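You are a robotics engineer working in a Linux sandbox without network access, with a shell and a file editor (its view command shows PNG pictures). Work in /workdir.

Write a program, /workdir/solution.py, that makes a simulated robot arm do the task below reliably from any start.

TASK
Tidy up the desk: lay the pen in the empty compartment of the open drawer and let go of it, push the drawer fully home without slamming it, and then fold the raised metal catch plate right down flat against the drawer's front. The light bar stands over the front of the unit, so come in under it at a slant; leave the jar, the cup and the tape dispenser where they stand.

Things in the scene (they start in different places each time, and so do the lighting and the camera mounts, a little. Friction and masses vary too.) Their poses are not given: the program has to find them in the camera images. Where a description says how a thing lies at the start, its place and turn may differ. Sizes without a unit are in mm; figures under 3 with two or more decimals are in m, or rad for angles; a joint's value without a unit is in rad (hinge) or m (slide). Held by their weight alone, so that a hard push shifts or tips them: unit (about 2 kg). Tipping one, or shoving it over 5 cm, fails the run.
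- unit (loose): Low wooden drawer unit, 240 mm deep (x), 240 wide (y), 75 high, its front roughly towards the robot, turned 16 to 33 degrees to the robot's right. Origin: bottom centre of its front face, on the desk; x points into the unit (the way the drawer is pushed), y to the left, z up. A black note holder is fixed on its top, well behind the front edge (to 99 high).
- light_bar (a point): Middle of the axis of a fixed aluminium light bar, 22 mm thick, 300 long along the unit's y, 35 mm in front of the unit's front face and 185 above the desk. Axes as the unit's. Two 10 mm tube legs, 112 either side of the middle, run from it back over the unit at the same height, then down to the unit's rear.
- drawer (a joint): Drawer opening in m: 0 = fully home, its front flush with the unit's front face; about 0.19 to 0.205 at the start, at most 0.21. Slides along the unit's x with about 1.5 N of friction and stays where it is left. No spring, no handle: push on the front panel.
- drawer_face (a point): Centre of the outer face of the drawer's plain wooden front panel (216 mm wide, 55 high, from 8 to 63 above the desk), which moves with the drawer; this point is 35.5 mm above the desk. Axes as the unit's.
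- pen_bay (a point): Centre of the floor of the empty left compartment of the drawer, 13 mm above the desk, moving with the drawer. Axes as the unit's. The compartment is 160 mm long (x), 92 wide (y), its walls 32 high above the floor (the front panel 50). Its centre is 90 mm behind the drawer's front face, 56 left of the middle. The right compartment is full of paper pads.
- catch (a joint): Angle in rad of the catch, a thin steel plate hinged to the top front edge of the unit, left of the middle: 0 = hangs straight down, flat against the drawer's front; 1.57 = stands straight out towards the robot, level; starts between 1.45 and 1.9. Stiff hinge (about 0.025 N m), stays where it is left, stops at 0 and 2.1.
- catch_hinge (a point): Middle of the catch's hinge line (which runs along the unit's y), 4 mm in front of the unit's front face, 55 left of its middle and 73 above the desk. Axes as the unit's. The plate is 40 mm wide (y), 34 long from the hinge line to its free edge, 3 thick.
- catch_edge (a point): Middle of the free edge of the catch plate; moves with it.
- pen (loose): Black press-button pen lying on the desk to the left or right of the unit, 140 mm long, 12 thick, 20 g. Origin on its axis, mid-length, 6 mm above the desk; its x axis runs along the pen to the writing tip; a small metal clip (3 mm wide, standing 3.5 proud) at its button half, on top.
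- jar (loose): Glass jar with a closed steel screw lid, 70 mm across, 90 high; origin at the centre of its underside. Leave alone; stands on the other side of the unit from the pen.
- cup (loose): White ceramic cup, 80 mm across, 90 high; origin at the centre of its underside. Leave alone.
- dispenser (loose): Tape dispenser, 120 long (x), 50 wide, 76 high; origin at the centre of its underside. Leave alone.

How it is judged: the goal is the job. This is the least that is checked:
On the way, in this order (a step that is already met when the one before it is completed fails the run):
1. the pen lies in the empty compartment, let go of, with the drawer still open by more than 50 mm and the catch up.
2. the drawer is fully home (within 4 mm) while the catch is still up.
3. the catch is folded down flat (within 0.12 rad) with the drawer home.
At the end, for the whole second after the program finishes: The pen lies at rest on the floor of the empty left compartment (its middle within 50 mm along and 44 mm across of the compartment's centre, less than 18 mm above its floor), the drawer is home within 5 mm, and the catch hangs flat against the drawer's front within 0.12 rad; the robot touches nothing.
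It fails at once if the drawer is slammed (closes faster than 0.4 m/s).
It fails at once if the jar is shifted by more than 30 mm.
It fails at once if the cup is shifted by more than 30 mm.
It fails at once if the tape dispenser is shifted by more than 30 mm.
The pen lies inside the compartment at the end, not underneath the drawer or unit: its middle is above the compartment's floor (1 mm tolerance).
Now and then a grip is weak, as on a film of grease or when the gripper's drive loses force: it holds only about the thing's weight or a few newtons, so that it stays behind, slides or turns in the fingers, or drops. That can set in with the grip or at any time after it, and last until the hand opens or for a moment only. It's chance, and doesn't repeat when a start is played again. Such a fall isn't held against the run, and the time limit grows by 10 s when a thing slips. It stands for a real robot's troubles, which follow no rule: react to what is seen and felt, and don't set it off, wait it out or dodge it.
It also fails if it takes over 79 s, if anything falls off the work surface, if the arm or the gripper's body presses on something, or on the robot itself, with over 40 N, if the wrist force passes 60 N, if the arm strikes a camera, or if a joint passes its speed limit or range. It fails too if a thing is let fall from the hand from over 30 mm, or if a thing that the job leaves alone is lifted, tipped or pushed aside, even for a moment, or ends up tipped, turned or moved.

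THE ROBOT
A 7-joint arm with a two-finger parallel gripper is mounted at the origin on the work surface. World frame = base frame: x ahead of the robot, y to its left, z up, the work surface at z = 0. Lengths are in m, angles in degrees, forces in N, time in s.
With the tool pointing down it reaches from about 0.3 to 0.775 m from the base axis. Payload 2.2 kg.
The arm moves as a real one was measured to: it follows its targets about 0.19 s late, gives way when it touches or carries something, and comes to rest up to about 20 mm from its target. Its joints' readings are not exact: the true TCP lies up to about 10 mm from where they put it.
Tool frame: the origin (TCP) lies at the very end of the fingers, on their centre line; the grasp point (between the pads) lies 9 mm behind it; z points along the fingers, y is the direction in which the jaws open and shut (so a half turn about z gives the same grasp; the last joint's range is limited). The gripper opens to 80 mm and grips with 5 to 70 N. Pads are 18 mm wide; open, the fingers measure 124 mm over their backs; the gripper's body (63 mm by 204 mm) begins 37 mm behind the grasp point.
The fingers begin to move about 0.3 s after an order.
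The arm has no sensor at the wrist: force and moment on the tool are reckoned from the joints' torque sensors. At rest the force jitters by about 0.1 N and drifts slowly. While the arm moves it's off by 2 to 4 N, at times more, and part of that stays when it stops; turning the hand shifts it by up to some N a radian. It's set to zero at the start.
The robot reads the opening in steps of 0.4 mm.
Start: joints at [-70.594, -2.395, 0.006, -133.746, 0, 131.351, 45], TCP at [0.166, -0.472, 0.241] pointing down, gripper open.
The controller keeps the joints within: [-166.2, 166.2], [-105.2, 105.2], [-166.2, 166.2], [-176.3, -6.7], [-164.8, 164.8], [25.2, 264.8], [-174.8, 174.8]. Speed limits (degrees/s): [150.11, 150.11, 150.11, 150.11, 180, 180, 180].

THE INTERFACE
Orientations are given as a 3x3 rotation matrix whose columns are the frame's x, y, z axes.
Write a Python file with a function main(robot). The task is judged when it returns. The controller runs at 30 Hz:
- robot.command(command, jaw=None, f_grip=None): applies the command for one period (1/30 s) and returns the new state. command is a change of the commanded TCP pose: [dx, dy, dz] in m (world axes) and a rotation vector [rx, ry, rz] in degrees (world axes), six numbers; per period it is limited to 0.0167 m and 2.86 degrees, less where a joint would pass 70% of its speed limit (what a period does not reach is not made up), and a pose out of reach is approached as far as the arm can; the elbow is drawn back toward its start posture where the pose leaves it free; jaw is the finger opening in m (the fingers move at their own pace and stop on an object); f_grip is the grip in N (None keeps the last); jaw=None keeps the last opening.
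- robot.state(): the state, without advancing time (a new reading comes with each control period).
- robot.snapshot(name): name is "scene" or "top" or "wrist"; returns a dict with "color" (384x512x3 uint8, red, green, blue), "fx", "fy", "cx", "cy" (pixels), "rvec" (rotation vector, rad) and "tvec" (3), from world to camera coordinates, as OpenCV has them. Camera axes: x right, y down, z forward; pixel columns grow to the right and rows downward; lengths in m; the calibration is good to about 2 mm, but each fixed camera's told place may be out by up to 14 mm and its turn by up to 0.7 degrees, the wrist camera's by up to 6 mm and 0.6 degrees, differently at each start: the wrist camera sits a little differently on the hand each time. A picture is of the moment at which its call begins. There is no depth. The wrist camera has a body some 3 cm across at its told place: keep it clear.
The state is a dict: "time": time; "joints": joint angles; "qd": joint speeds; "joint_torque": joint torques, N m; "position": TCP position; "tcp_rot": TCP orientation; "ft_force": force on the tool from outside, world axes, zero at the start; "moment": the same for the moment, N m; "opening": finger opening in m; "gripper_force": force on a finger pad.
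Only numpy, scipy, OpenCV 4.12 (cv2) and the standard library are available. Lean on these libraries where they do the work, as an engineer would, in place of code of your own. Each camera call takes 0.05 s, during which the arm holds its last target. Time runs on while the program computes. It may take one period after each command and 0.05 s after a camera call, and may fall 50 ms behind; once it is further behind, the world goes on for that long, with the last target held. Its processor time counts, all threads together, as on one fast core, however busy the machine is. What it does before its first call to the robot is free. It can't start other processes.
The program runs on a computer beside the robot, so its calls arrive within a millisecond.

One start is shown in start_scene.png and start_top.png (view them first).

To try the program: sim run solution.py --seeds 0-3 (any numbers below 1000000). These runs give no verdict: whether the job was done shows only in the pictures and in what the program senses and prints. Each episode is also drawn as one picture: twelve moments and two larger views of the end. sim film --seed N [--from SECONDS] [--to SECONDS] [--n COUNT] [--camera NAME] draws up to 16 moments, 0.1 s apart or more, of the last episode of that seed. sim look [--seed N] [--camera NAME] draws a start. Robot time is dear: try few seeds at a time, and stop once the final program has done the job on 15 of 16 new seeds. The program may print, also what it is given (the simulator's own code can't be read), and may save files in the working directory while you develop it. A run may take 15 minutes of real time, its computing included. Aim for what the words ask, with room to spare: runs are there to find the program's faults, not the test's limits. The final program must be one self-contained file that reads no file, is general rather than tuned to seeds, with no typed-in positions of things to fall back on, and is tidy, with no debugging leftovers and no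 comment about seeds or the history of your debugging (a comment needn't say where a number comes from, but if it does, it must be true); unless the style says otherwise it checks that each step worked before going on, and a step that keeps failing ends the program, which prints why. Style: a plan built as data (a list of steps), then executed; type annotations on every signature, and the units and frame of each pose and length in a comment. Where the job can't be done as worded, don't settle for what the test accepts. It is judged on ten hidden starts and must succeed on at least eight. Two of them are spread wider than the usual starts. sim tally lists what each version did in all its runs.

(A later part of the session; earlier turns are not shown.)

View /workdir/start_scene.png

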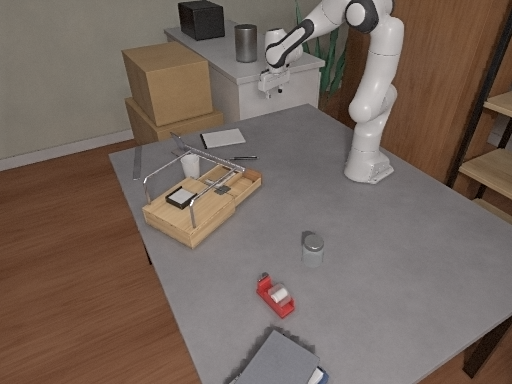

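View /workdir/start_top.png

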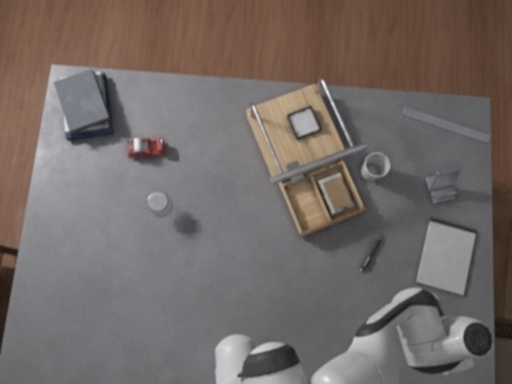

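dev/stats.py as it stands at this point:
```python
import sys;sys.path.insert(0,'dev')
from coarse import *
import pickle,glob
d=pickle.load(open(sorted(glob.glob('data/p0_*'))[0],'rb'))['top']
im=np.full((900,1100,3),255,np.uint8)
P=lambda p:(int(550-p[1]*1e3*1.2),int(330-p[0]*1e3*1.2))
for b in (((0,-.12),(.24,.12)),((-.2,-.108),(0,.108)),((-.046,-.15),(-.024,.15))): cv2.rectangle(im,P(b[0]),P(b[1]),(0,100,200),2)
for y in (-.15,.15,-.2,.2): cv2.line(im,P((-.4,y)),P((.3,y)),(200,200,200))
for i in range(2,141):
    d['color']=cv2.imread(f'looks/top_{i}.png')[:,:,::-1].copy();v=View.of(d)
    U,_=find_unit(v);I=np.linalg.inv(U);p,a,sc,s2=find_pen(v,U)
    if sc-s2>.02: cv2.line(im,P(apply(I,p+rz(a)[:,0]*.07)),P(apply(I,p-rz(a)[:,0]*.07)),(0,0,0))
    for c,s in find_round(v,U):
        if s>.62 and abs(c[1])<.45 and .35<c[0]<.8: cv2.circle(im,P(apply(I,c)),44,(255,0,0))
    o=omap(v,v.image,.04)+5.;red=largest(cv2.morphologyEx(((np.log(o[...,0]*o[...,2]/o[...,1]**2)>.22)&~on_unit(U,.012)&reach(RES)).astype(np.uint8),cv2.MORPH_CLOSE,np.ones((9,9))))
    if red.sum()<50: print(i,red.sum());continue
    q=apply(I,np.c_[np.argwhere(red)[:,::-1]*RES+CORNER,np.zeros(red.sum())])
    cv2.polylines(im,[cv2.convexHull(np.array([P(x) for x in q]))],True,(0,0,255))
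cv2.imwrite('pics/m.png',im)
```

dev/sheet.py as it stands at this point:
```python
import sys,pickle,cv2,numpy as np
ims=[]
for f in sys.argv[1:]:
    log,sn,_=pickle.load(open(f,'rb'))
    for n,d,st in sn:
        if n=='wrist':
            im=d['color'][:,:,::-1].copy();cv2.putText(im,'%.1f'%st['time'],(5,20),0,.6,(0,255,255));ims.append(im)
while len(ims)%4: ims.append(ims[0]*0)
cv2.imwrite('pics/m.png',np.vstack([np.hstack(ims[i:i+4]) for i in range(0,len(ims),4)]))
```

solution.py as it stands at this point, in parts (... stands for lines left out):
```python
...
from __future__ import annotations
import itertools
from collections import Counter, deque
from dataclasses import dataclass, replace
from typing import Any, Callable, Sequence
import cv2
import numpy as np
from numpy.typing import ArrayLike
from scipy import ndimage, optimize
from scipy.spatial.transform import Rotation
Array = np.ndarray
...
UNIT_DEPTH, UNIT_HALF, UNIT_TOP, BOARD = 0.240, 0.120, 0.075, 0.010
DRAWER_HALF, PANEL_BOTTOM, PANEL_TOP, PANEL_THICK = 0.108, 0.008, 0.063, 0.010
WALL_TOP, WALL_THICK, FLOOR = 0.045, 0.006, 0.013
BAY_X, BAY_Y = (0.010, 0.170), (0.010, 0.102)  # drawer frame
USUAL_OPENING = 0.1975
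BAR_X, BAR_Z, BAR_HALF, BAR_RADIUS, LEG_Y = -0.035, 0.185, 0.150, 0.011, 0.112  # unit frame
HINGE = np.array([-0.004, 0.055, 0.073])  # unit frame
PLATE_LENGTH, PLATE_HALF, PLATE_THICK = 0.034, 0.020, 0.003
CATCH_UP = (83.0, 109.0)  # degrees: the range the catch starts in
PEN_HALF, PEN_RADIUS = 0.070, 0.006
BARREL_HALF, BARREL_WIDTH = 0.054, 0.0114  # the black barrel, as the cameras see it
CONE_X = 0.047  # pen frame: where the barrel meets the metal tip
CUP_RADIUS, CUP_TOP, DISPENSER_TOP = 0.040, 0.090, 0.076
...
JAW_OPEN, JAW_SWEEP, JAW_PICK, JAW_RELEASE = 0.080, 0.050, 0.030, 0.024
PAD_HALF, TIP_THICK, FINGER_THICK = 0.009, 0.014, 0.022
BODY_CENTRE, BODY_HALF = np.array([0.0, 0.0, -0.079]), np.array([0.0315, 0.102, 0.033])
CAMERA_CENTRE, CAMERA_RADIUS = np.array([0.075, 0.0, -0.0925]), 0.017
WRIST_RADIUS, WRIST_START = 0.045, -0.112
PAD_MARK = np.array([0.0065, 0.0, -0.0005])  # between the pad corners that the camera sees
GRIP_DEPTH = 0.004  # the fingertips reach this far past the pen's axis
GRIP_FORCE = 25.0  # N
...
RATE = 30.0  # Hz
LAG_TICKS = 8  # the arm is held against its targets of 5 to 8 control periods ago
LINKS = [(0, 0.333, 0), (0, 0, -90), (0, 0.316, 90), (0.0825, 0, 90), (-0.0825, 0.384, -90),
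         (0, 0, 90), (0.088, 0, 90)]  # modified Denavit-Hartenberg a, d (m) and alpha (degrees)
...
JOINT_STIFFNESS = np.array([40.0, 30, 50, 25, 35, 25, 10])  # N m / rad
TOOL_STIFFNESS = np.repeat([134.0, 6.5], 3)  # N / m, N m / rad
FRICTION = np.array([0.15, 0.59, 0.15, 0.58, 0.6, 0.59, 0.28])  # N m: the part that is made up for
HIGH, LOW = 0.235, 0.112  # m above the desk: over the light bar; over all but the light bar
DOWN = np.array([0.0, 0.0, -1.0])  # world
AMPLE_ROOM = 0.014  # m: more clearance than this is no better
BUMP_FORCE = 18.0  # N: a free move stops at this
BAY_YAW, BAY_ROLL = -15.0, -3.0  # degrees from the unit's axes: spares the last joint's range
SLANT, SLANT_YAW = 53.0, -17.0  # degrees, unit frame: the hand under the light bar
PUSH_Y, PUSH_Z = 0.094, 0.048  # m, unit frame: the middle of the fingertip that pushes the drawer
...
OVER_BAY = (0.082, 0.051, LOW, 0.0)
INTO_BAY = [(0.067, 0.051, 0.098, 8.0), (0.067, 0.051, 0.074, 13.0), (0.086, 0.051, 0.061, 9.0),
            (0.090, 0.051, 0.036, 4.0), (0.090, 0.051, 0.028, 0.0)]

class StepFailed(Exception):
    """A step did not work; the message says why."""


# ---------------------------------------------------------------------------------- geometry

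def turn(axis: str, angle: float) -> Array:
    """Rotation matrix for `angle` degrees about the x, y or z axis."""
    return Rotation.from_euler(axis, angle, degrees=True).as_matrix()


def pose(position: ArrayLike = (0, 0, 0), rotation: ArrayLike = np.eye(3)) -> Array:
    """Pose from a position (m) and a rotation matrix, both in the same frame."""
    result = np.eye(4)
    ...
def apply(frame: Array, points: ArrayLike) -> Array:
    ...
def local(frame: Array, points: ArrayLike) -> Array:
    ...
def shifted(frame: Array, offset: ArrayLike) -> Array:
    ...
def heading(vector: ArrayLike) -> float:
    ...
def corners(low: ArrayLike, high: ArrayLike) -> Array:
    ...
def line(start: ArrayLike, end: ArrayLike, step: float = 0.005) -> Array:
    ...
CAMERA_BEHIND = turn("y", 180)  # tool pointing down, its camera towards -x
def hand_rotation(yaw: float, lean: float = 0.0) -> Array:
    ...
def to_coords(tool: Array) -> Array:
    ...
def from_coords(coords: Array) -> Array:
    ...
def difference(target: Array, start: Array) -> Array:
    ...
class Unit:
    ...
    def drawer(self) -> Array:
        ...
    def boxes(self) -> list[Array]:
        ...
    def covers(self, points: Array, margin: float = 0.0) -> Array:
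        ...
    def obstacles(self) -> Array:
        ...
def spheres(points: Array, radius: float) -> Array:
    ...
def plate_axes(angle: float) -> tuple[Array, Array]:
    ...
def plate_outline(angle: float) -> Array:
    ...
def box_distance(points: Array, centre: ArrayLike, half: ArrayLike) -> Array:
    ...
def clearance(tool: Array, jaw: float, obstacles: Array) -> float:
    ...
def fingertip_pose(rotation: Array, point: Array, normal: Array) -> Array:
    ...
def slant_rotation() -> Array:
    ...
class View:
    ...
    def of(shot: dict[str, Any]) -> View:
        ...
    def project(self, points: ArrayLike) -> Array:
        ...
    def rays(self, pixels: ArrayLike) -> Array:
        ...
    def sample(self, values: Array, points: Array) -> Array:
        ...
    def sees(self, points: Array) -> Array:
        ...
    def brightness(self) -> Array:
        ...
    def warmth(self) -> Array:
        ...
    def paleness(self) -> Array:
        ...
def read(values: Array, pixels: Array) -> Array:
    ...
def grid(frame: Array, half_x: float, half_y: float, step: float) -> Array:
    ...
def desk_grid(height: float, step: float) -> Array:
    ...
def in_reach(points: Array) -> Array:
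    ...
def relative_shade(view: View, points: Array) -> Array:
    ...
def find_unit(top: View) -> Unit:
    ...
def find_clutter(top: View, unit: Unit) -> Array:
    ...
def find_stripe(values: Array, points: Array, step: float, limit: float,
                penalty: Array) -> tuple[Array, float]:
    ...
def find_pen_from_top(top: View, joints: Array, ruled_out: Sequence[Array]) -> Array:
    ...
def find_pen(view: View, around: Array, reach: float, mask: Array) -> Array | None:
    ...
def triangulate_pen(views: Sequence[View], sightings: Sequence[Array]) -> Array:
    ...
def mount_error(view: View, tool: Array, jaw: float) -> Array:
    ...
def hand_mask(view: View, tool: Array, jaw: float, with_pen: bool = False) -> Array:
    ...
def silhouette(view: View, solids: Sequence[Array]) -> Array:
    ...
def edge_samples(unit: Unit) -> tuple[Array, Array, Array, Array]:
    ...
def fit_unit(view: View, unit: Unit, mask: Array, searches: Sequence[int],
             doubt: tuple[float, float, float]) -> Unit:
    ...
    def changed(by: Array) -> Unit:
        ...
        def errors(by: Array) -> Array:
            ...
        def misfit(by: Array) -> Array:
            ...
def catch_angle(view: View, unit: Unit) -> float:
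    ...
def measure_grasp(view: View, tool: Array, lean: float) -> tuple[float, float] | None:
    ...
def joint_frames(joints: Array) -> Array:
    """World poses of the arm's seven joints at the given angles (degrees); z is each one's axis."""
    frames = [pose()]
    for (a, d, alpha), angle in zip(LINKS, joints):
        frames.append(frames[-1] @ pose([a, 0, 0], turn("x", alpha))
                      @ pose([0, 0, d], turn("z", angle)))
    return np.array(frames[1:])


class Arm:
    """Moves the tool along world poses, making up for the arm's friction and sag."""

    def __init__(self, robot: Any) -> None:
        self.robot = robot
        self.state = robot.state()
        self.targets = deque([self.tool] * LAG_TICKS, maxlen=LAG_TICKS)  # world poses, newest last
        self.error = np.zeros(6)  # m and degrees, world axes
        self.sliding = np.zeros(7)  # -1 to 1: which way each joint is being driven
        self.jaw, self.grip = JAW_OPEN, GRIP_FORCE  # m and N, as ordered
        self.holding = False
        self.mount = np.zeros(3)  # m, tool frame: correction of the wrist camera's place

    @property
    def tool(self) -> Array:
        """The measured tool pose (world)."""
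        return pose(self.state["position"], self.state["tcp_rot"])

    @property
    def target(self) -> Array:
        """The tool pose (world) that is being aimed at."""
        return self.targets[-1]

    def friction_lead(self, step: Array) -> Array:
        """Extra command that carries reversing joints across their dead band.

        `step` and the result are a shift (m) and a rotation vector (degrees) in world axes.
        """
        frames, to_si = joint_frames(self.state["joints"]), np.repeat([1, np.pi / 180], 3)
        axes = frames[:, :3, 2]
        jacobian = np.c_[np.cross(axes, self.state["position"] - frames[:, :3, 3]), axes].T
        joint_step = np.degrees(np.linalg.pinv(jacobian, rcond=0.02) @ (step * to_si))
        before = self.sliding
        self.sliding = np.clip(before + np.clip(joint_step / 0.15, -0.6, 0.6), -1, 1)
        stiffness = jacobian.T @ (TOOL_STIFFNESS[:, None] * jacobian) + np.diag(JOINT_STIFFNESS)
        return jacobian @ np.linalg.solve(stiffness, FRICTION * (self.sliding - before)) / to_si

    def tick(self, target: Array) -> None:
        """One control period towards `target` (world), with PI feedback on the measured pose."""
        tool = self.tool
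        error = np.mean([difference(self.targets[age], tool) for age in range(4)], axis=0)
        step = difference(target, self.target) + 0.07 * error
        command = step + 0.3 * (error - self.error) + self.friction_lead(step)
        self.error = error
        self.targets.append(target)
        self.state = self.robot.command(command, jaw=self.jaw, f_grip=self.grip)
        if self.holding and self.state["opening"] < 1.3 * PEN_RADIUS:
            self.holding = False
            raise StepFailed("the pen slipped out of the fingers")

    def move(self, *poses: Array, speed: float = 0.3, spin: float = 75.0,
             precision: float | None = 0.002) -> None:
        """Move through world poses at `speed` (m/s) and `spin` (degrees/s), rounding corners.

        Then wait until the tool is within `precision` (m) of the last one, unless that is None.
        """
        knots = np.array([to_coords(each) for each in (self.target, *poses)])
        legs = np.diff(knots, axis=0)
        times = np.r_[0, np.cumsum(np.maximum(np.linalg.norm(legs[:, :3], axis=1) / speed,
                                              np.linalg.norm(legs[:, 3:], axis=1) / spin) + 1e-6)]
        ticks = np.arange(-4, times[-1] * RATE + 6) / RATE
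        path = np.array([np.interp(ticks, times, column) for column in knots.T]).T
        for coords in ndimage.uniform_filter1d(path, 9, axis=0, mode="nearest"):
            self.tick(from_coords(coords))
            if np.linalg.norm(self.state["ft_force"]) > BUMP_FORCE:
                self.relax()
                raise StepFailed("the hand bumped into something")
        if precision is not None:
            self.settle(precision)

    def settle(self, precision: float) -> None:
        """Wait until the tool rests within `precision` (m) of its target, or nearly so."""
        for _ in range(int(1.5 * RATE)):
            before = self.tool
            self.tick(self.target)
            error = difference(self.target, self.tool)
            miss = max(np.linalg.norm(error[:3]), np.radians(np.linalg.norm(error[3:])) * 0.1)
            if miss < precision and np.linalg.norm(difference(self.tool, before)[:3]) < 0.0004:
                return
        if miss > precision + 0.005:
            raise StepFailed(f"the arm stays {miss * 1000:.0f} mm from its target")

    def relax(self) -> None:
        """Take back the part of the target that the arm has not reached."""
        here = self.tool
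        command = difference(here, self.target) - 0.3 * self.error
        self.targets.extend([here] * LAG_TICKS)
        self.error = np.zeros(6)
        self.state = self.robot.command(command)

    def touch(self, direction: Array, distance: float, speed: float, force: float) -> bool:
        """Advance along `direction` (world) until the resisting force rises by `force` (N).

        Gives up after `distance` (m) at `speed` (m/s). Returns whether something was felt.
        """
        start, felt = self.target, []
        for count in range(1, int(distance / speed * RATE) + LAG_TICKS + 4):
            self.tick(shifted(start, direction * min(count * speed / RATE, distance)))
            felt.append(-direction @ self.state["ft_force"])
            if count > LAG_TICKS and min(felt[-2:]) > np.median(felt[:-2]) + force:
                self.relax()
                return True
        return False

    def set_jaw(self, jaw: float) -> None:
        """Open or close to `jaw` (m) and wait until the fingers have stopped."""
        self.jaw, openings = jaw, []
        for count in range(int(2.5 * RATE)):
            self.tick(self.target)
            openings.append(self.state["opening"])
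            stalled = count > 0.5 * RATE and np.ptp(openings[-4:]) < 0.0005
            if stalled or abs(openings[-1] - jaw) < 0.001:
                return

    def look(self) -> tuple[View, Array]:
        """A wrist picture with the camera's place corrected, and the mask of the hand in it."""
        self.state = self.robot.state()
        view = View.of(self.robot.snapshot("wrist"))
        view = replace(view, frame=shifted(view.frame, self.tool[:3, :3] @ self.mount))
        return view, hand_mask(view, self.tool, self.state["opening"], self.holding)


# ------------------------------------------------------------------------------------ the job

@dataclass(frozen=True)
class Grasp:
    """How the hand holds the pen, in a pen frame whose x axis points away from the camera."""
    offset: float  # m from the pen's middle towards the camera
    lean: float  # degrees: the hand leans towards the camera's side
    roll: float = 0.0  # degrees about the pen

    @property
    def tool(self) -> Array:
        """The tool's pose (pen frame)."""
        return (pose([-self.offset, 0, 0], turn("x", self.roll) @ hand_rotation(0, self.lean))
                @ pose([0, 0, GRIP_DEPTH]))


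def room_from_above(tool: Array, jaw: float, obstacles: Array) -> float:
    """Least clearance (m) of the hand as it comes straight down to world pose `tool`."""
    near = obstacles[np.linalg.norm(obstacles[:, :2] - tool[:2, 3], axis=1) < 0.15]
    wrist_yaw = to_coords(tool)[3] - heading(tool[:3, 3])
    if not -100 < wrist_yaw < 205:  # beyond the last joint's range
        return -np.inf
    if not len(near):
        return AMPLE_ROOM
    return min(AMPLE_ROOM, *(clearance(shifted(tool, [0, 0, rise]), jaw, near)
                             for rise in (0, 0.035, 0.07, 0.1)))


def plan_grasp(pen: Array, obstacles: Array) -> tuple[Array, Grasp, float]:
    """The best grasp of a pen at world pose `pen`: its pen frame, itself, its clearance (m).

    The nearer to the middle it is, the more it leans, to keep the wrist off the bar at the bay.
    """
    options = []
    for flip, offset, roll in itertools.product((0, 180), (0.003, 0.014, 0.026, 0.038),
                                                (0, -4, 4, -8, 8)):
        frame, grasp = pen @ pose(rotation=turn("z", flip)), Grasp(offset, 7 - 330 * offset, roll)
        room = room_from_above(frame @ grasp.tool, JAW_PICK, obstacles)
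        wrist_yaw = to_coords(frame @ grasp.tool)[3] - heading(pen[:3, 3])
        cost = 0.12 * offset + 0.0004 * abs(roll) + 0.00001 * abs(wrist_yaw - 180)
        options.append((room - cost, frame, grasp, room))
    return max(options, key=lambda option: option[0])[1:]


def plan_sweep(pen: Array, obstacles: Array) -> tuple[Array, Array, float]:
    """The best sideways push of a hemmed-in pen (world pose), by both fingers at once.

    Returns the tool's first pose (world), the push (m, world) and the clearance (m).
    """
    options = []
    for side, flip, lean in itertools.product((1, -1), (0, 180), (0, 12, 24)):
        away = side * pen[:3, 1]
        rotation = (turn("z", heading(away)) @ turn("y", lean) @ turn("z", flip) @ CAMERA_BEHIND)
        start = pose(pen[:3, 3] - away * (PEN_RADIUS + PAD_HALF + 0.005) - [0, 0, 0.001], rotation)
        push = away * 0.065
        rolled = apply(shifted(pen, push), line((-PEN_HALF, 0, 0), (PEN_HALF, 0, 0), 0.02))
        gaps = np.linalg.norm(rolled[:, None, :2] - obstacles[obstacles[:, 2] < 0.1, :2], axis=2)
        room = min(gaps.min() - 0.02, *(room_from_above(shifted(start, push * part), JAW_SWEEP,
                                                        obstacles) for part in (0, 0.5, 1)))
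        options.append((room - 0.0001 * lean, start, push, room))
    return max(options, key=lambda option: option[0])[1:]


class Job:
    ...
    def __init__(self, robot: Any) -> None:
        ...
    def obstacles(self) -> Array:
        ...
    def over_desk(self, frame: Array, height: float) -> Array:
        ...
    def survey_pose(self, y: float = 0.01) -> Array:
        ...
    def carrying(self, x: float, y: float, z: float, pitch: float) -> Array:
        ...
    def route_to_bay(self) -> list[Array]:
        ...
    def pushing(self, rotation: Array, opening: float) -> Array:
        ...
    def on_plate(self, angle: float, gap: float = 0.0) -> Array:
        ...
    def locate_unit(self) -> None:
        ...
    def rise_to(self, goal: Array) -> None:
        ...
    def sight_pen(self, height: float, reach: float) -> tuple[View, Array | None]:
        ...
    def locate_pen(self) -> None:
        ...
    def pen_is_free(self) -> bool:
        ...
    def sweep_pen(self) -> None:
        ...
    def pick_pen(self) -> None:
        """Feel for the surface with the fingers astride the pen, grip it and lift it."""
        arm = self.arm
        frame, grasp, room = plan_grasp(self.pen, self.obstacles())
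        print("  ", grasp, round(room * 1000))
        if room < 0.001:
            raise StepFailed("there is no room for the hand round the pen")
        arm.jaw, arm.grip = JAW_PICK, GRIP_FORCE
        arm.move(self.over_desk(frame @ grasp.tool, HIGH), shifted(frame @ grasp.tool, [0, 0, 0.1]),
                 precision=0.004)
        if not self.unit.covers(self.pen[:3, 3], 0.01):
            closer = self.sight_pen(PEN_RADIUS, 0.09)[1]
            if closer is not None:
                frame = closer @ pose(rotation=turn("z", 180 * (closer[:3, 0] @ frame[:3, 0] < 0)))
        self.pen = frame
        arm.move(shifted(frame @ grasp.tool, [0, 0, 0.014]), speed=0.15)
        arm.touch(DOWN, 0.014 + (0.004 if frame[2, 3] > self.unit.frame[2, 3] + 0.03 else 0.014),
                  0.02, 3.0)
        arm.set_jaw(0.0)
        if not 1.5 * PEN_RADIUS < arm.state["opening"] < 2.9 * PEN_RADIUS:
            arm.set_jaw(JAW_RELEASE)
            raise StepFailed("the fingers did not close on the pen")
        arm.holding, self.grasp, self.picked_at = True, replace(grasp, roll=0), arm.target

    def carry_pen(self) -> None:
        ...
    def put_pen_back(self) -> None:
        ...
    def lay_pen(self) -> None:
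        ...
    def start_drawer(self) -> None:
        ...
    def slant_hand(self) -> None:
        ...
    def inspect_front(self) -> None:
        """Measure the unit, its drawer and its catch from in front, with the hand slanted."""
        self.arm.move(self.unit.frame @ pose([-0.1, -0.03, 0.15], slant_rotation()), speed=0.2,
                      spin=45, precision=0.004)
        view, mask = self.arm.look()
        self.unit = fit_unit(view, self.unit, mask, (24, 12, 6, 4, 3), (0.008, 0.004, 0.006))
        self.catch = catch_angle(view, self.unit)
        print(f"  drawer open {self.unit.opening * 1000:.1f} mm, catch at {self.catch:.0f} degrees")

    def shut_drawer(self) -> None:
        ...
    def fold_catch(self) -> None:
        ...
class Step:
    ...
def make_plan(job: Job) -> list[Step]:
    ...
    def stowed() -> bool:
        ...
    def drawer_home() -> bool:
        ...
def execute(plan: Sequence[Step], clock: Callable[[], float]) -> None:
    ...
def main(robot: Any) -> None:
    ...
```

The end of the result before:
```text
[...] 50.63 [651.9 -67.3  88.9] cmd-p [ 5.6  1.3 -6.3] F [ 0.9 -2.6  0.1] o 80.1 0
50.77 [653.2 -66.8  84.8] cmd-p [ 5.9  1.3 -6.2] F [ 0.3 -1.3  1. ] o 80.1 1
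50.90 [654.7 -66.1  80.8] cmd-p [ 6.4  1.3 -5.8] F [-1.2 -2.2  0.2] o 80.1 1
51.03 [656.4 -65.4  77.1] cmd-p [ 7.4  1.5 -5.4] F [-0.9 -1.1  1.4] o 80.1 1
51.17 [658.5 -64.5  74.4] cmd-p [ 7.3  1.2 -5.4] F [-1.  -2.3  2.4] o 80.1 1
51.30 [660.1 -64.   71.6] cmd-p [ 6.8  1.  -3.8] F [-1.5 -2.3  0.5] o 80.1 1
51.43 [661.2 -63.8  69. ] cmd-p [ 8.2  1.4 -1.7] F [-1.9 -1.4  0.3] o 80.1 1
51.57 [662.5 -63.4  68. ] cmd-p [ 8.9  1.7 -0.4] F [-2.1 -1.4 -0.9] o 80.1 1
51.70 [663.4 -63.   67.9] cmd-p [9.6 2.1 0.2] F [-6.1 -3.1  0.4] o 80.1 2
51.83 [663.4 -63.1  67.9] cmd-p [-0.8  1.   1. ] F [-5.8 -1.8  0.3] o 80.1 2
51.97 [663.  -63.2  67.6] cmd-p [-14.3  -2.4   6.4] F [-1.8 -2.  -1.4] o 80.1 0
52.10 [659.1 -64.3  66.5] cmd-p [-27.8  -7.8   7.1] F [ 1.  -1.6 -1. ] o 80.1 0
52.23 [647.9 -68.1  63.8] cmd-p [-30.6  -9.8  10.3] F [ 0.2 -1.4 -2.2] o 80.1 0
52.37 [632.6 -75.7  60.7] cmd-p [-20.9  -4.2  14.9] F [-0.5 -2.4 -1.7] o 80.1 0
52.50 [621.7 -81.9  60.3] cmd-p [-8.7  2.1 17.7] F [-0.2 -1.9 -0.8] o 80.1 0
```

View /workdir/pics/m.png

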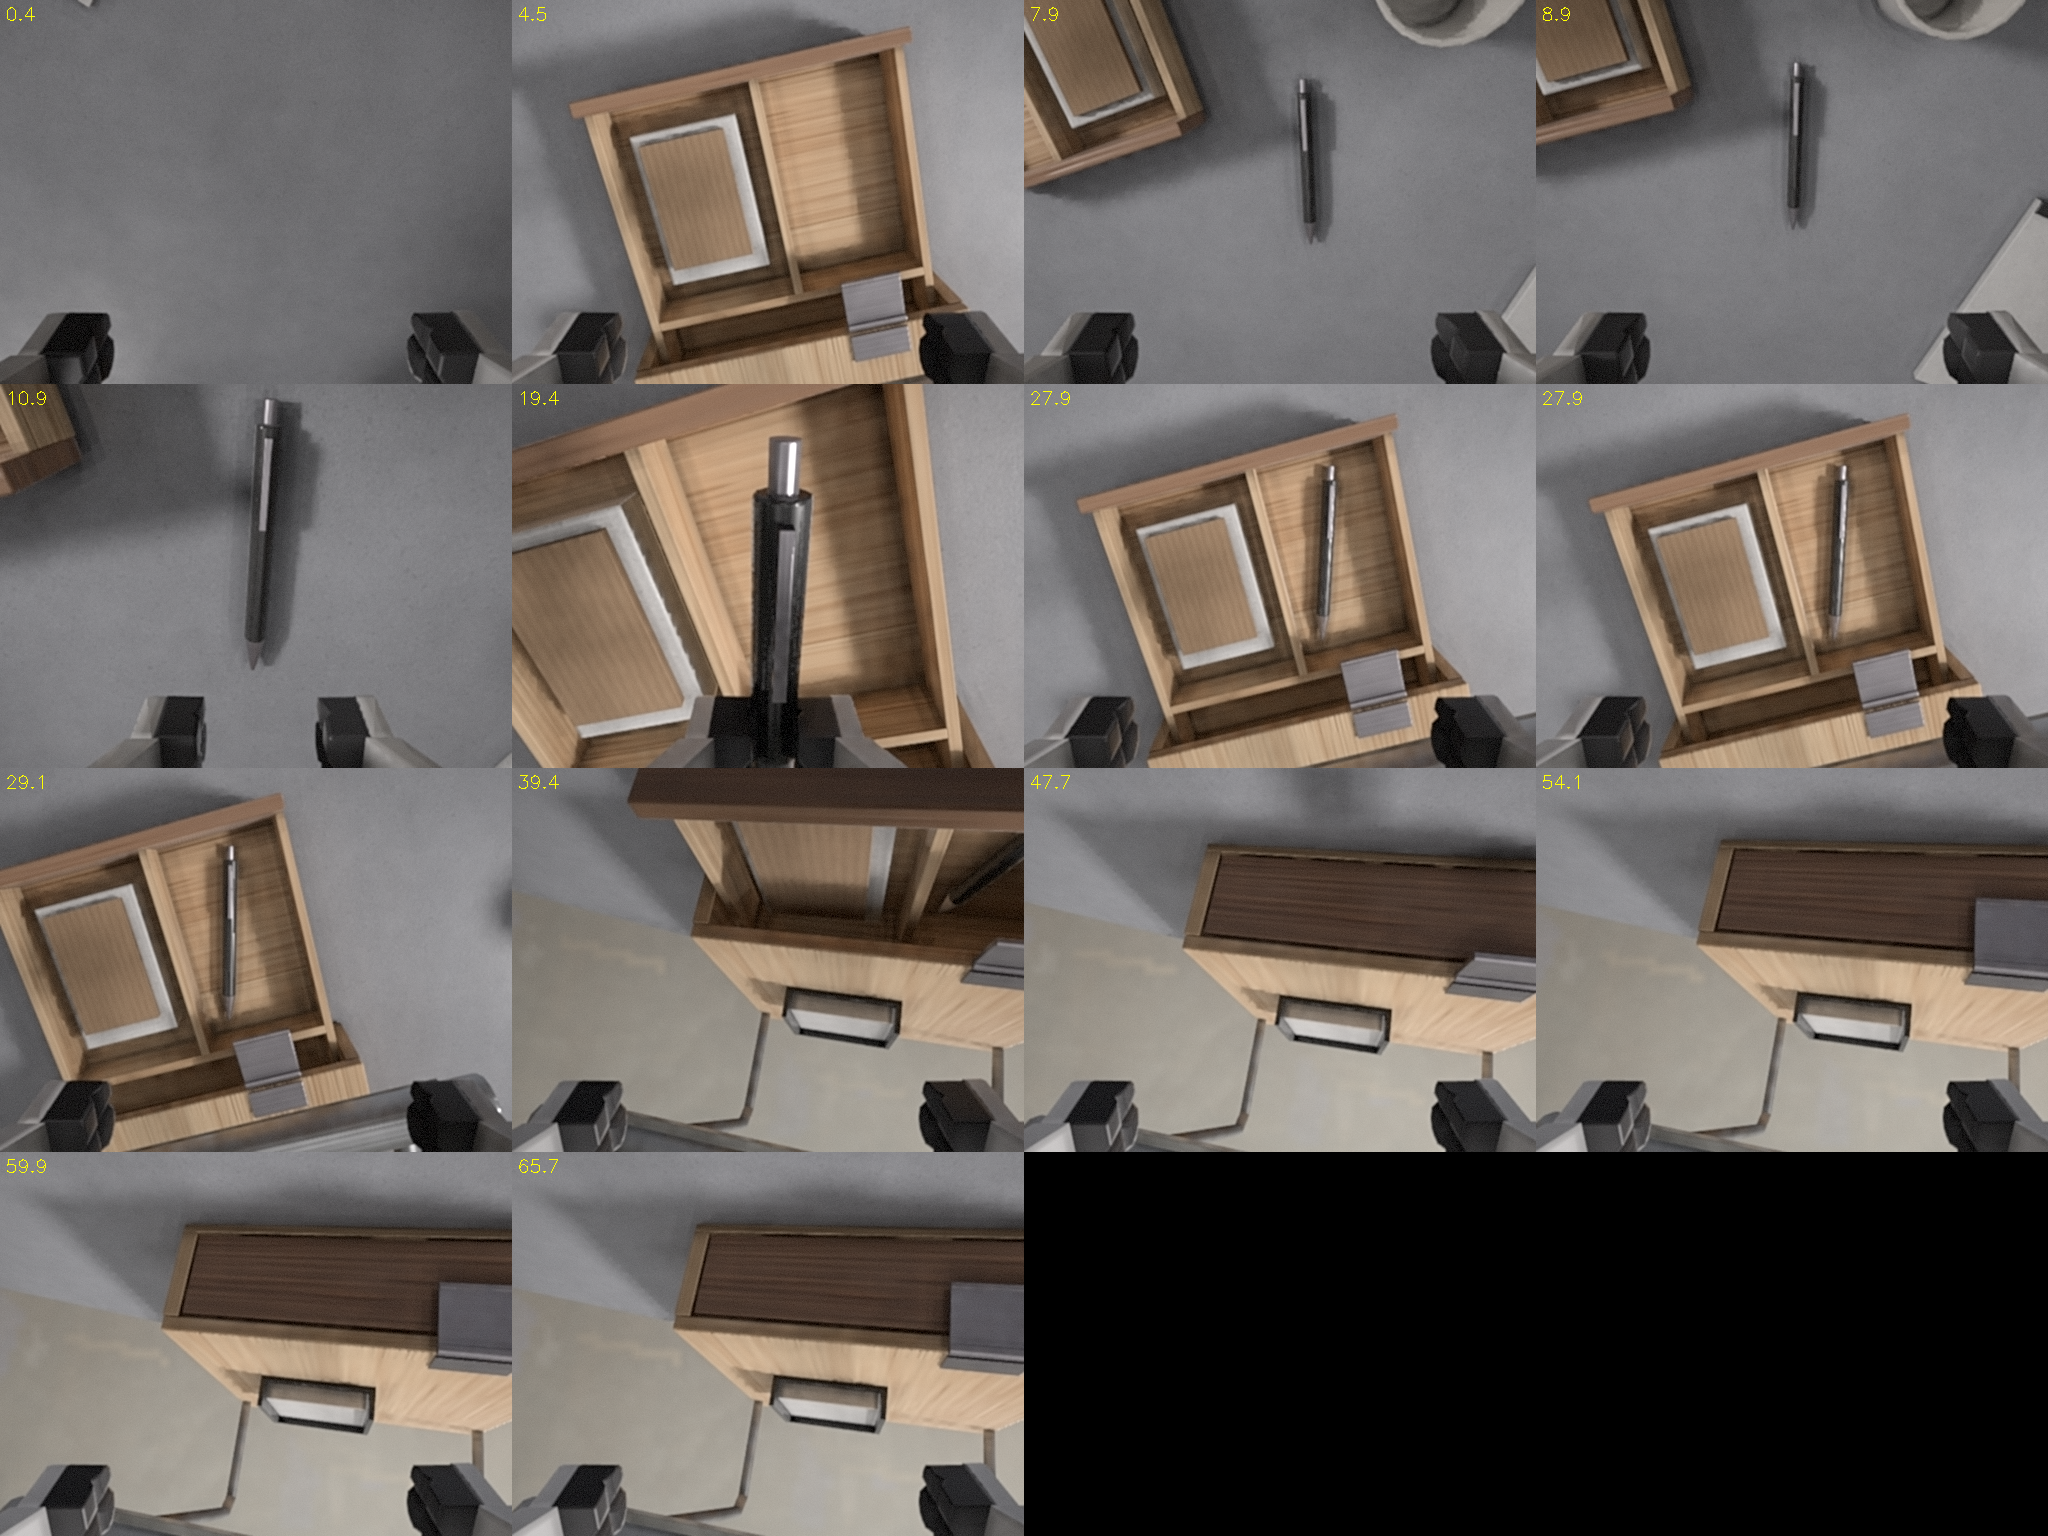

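```bash
cd /workdir; python3 - <<'E'
s=open('solution.py').read()
def rep(a,b):
    global s
    assert s.count(a)==1,(s.count(a),a)
    s=s.replace(a,b)
rep("pose([-0.1, -0.03, 0.15], slant_rotation())","pose([-0.112, 0.04, 0.15], slant_rotation())")
rep('''    roll: float = 0.0  # degrees about the pen
''','''    roll: float = 0.0  # degrees about the pen
    skew: float = 0.0  # degrees about the vertical: the closing jaws turn the pen by this
''')
rep('''        return (pose([-self.offset, 0, 0], turn("x", self.roll) @ hand_rotation(0, self.lean))
                @ pose([0, 0, GRIP_DEPTH]))
''','''        rotation = turn("z", self.skew) @ turn("x", self.roll) @ hand_rotation(0, self.lean)
        return pose([-self.offset, 0, 0], rotation) @ pose([0, 0, GRIP_DEPTH])

    @property
    def jaw(self) -> float:
        """The opening (m) with which the fingers come down round the pen."""
        return JAW_PICK + 2 * PAD_HALF * np.tan(np.radians(abs(self.skew)))

    @property
    def cost(self) -> float:
        """How much clearance (m) it must gain to be preferred to a plain grip in the middle."""
        return 0.12 * self.offset + 0.0005 * abs(self.roll) + 0.00015 * abs(self.skew)


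GRASPS = sorted((Grasp(offset, 7 - 330 * offset, roll, skew)  # the lean keeps the wrist off the bar
                 for offset in (0.004, 0.015, 0.026, 0.038) for roll in (0, -4, 4, -8, 8)
                 for skew in (0, -13, 13, -26, 26)), key=lambda grasp: grasp.cost)


def pen_gap(pen: Array, obstacles: Array) -> float:
    """Least distance (m) from a pen at world pose `pen` to the obstacles."""
    return float(np.min(box_distance(local(pen, obstacles[:, :3]), 0, (PEN_HALF, 0, 0))
                        - obstacles[:, 3]) - PEN_RADIUS)
''')
a=s.index("def plan_grasp");b=s.index("def plan_sweep")
s=s[:a]+'''def plan_grasp(pen: Array, obstacles: Array) -> tuple[Array, Grasp, float]:
    """The best grasp of a pen at world pose `pen`: its pen frame, itself, its clearance (m)."""
    frames = sorted((pen, pen @ pose(rotation=turn("z", 180))),  # camera towards the base first
                    key=lambda frame: -frame[:2, 0] @ pen[:2, 3])
    best, best_score = (pen, GRASPS[0], -np.inf), -np.inf
    for grasp, frame in itertools.product(GRASPS, frames):
        if AMPLE_ROOM - grasp.cost <= best_score:
            break
        room = room_from_above(frame @ grasp.tool, grasp.jaw, obstacles)
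        if grasp.skew:
            turned = frame @ grasp.tool @ np.linalg.inv(replace(grasp, skew=0).tool)
            room = min(room, pen_gap(turned, obstacles))
        if room - grasp.cost > best_score:
            best, best_score = (frame, grasp, room), room - grasp.cost
    return best


'''+s[b:]
rep('''        rolled = apply(shifted(pen, push), line((-PEN_HALF, 0, 0), (PEN_HALF, 0, 0), 0.02))
        gaps = np.linalg.norm(rolled[:, None, :2] - obstacles[obstacles[:, 2] < 0.1, :2], axis=2)
        room = min(gaps.min() - 0.02, *(room_from_above(shifted(start, push * part), JAW_SWEEP,
                                                        obstacles) for part in (0, 0.5, 1)))
''','''        room = min(pen_gap(shifted(pen, push), obstacles) - 0.015,
                   *(room_from_above(shifted(start, push * part), JAW_SWEEP, obstacles)
                     for part in (0, 0.5, 1)))
''')
rep("-100 < wrist_yaw < 205","-105 < wrist_yaw < 208")
rep("arm.jaw, arm.grip = JAW_PICK, GRIP_FORCE","arm.jaw, arm.grip = grasp.jaw, GRIP_FORCE")
rep("True, replace(grasp, roll=0), arm.target","True, Grasp(grasp.offset, grasp.lean), arm.target")
rep('''def turn(axis: str, angle: float) -> Array:
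    """Rotation matrix for `angle` degrees about the x, y or z axis."""
    return Rotation.from_euler(axis, angle, degrees=True).as_matrix()''','''def turn(axis: str, angle: float) -> Array:
    """Rotation matrix for `angle` degrees about the x, y or z axis."""
    return cv2.Rodrigues(np.eye(3)["xyz".index(axis)] * np.radians(angle))[0]''')
open('solution.py','w').write(s)
E
cat > dev/stats2.py <<'E'
import sys;sys.path.insert(0,'.')
from solution import *
import pickle,glob,time
from multiprocessing import Pool
d=pickle.load(open(sorted(glob.glob('data/p0_*'))[0],'rb'));q=d['state']['joints'];d=d['top']
def job(i):
    d['color']=cv2.imread(f'looks/top_{i}.png')[:,:,::-1].copy();top=View.of(d);im=d['color'][:,:,::-1].copy();msg=''
    try:
        u=fit_unit(top,find_unit(top),np.zeros((384,512),np.float32),(5,5),(.01,.0005,.003))
        cl=find_clutter(top,u);p=find_pen_from_top(top,q,[]);O=np.vstack([u.obstacles(),cl]);t=time.process_time();f,g,r=plan_grasp(p,O);t=time.process_time()-t
        if r<.012 or g!=GRASPS[0]:
            msg='%d %s room %.0f t%.2f'%(i,(g.offset,g.roll,g.skew),r*1e3,t)
            if r<.006:
                a,b,r2=plan_sweep(p,O);msg+=' sweep %.0f then %.0f'%(r2*1e3,plan_grasp(shifted(p,b),O)[2]*1e3)
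        for x in top.project(cl[cl[:,2]>.068,:3]): cv2.circle(im,tuple(x.round().astype(int)),0,(255,0,255))
        for x in top.project(apply(p,[[-.07,0,0],[.07,0,0]])): cv2.circle(im,tuple(x.round().astype(int)),3,(0,255,255),-1)
    except StepFailed as e: msg='%d %s'%(i,e)
    cv2.putText(im,str(i),(95,280),0,.7,(255,255,255),2)
    return msg,cv2.resize(im[70:290,90:450],None,fx=.55,fy=.55,interpolation=cv2.INTER_AREA)
R=Pool(4).map(job,range(2,141));[print(m) for m,_ in R if m];ims=[i for _,i in R];ims.append(ims[0]*0)
cv2.imwrite('pics/m.png',np.vstack([np.hstack(ims[i:i+10]) for i in range(0,140,10)]))
E
OMP_NUM_THREADS=1 python3 dev/stats2.py
```

View /workdir/pics/m.png

```text
3 (0.038, 8, -13) room 11 t0.23
4 (0.004, -8, 0) room 7 t0.42
8 (0.004, 0, 13) room 14 t0.01
9 (0.015, 0, 0) room 14 t0.01
15 (0.004, 8, 13) room -5 t0.42 sweep 14 then 14
18 (0.015, 0, 13) room 13 t0.05
19 (0.015, 0, 0) room 13 t0.01
22 (0.026, 0, 0) room 14 t0.02
23 (0.004, 0, -26) room 14 t0.03
33 (0.038, -8, 26) room 10 t0.26
34 (0.015, 0, 0) room 14 t0.00
35 (0.004, 0, -26) room 14 t0.02
37 (0.015, 0, -26) room 14 t0.07
56 (0.004, 0, 13) room 14 t0.01
57 (0.015, 0, 26) room 14 t0.09
61 (0.038, 8, 0) room 13 t0.29
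62 (0.038, 0, 26) room -5 t0.35 sweep 14 then 14
63 (0.038, 0, 0) room 14 t0.07
69 (0.038, 0, 26) room 14 t0.14
71 (0.038, 0, -26) room -11 t0.27 sweep -5 then 14
79 (0.004, 0, 26) room 14 t0.03
80 (0.015, 0, 0) room 14 t0.00
81 (0.004, -8, 0) room -21 t0.33 sweep 4 then 14
94 (0.004, 0, 13) room 14 t0.01
104 (0.026, 0, 0) room 14 t0.02
109 (0.004, 0, 13) room 12 t0.03
110 (0.004, 0, -13) room 14 t0.01
113 (0.026, 0, 0) room 14 t0.02
117 (0.004, 8, 13) room 14 t0.12
118 (0.038, -8, 26) room 2 t0.30 sweep 14 then 14
122 (0.004, 8, 0) room 10 t0.36
123 (0.038, 0, 0) room 13 t0.11
124 (0.015, 0, 0) room 14 t0.00
129 (0.015, -8, 0) room -5 t0.41 sweep 14 then 14
140 (0.004, 8, 0) room 5 t0.38 sweep 14 then 14
```

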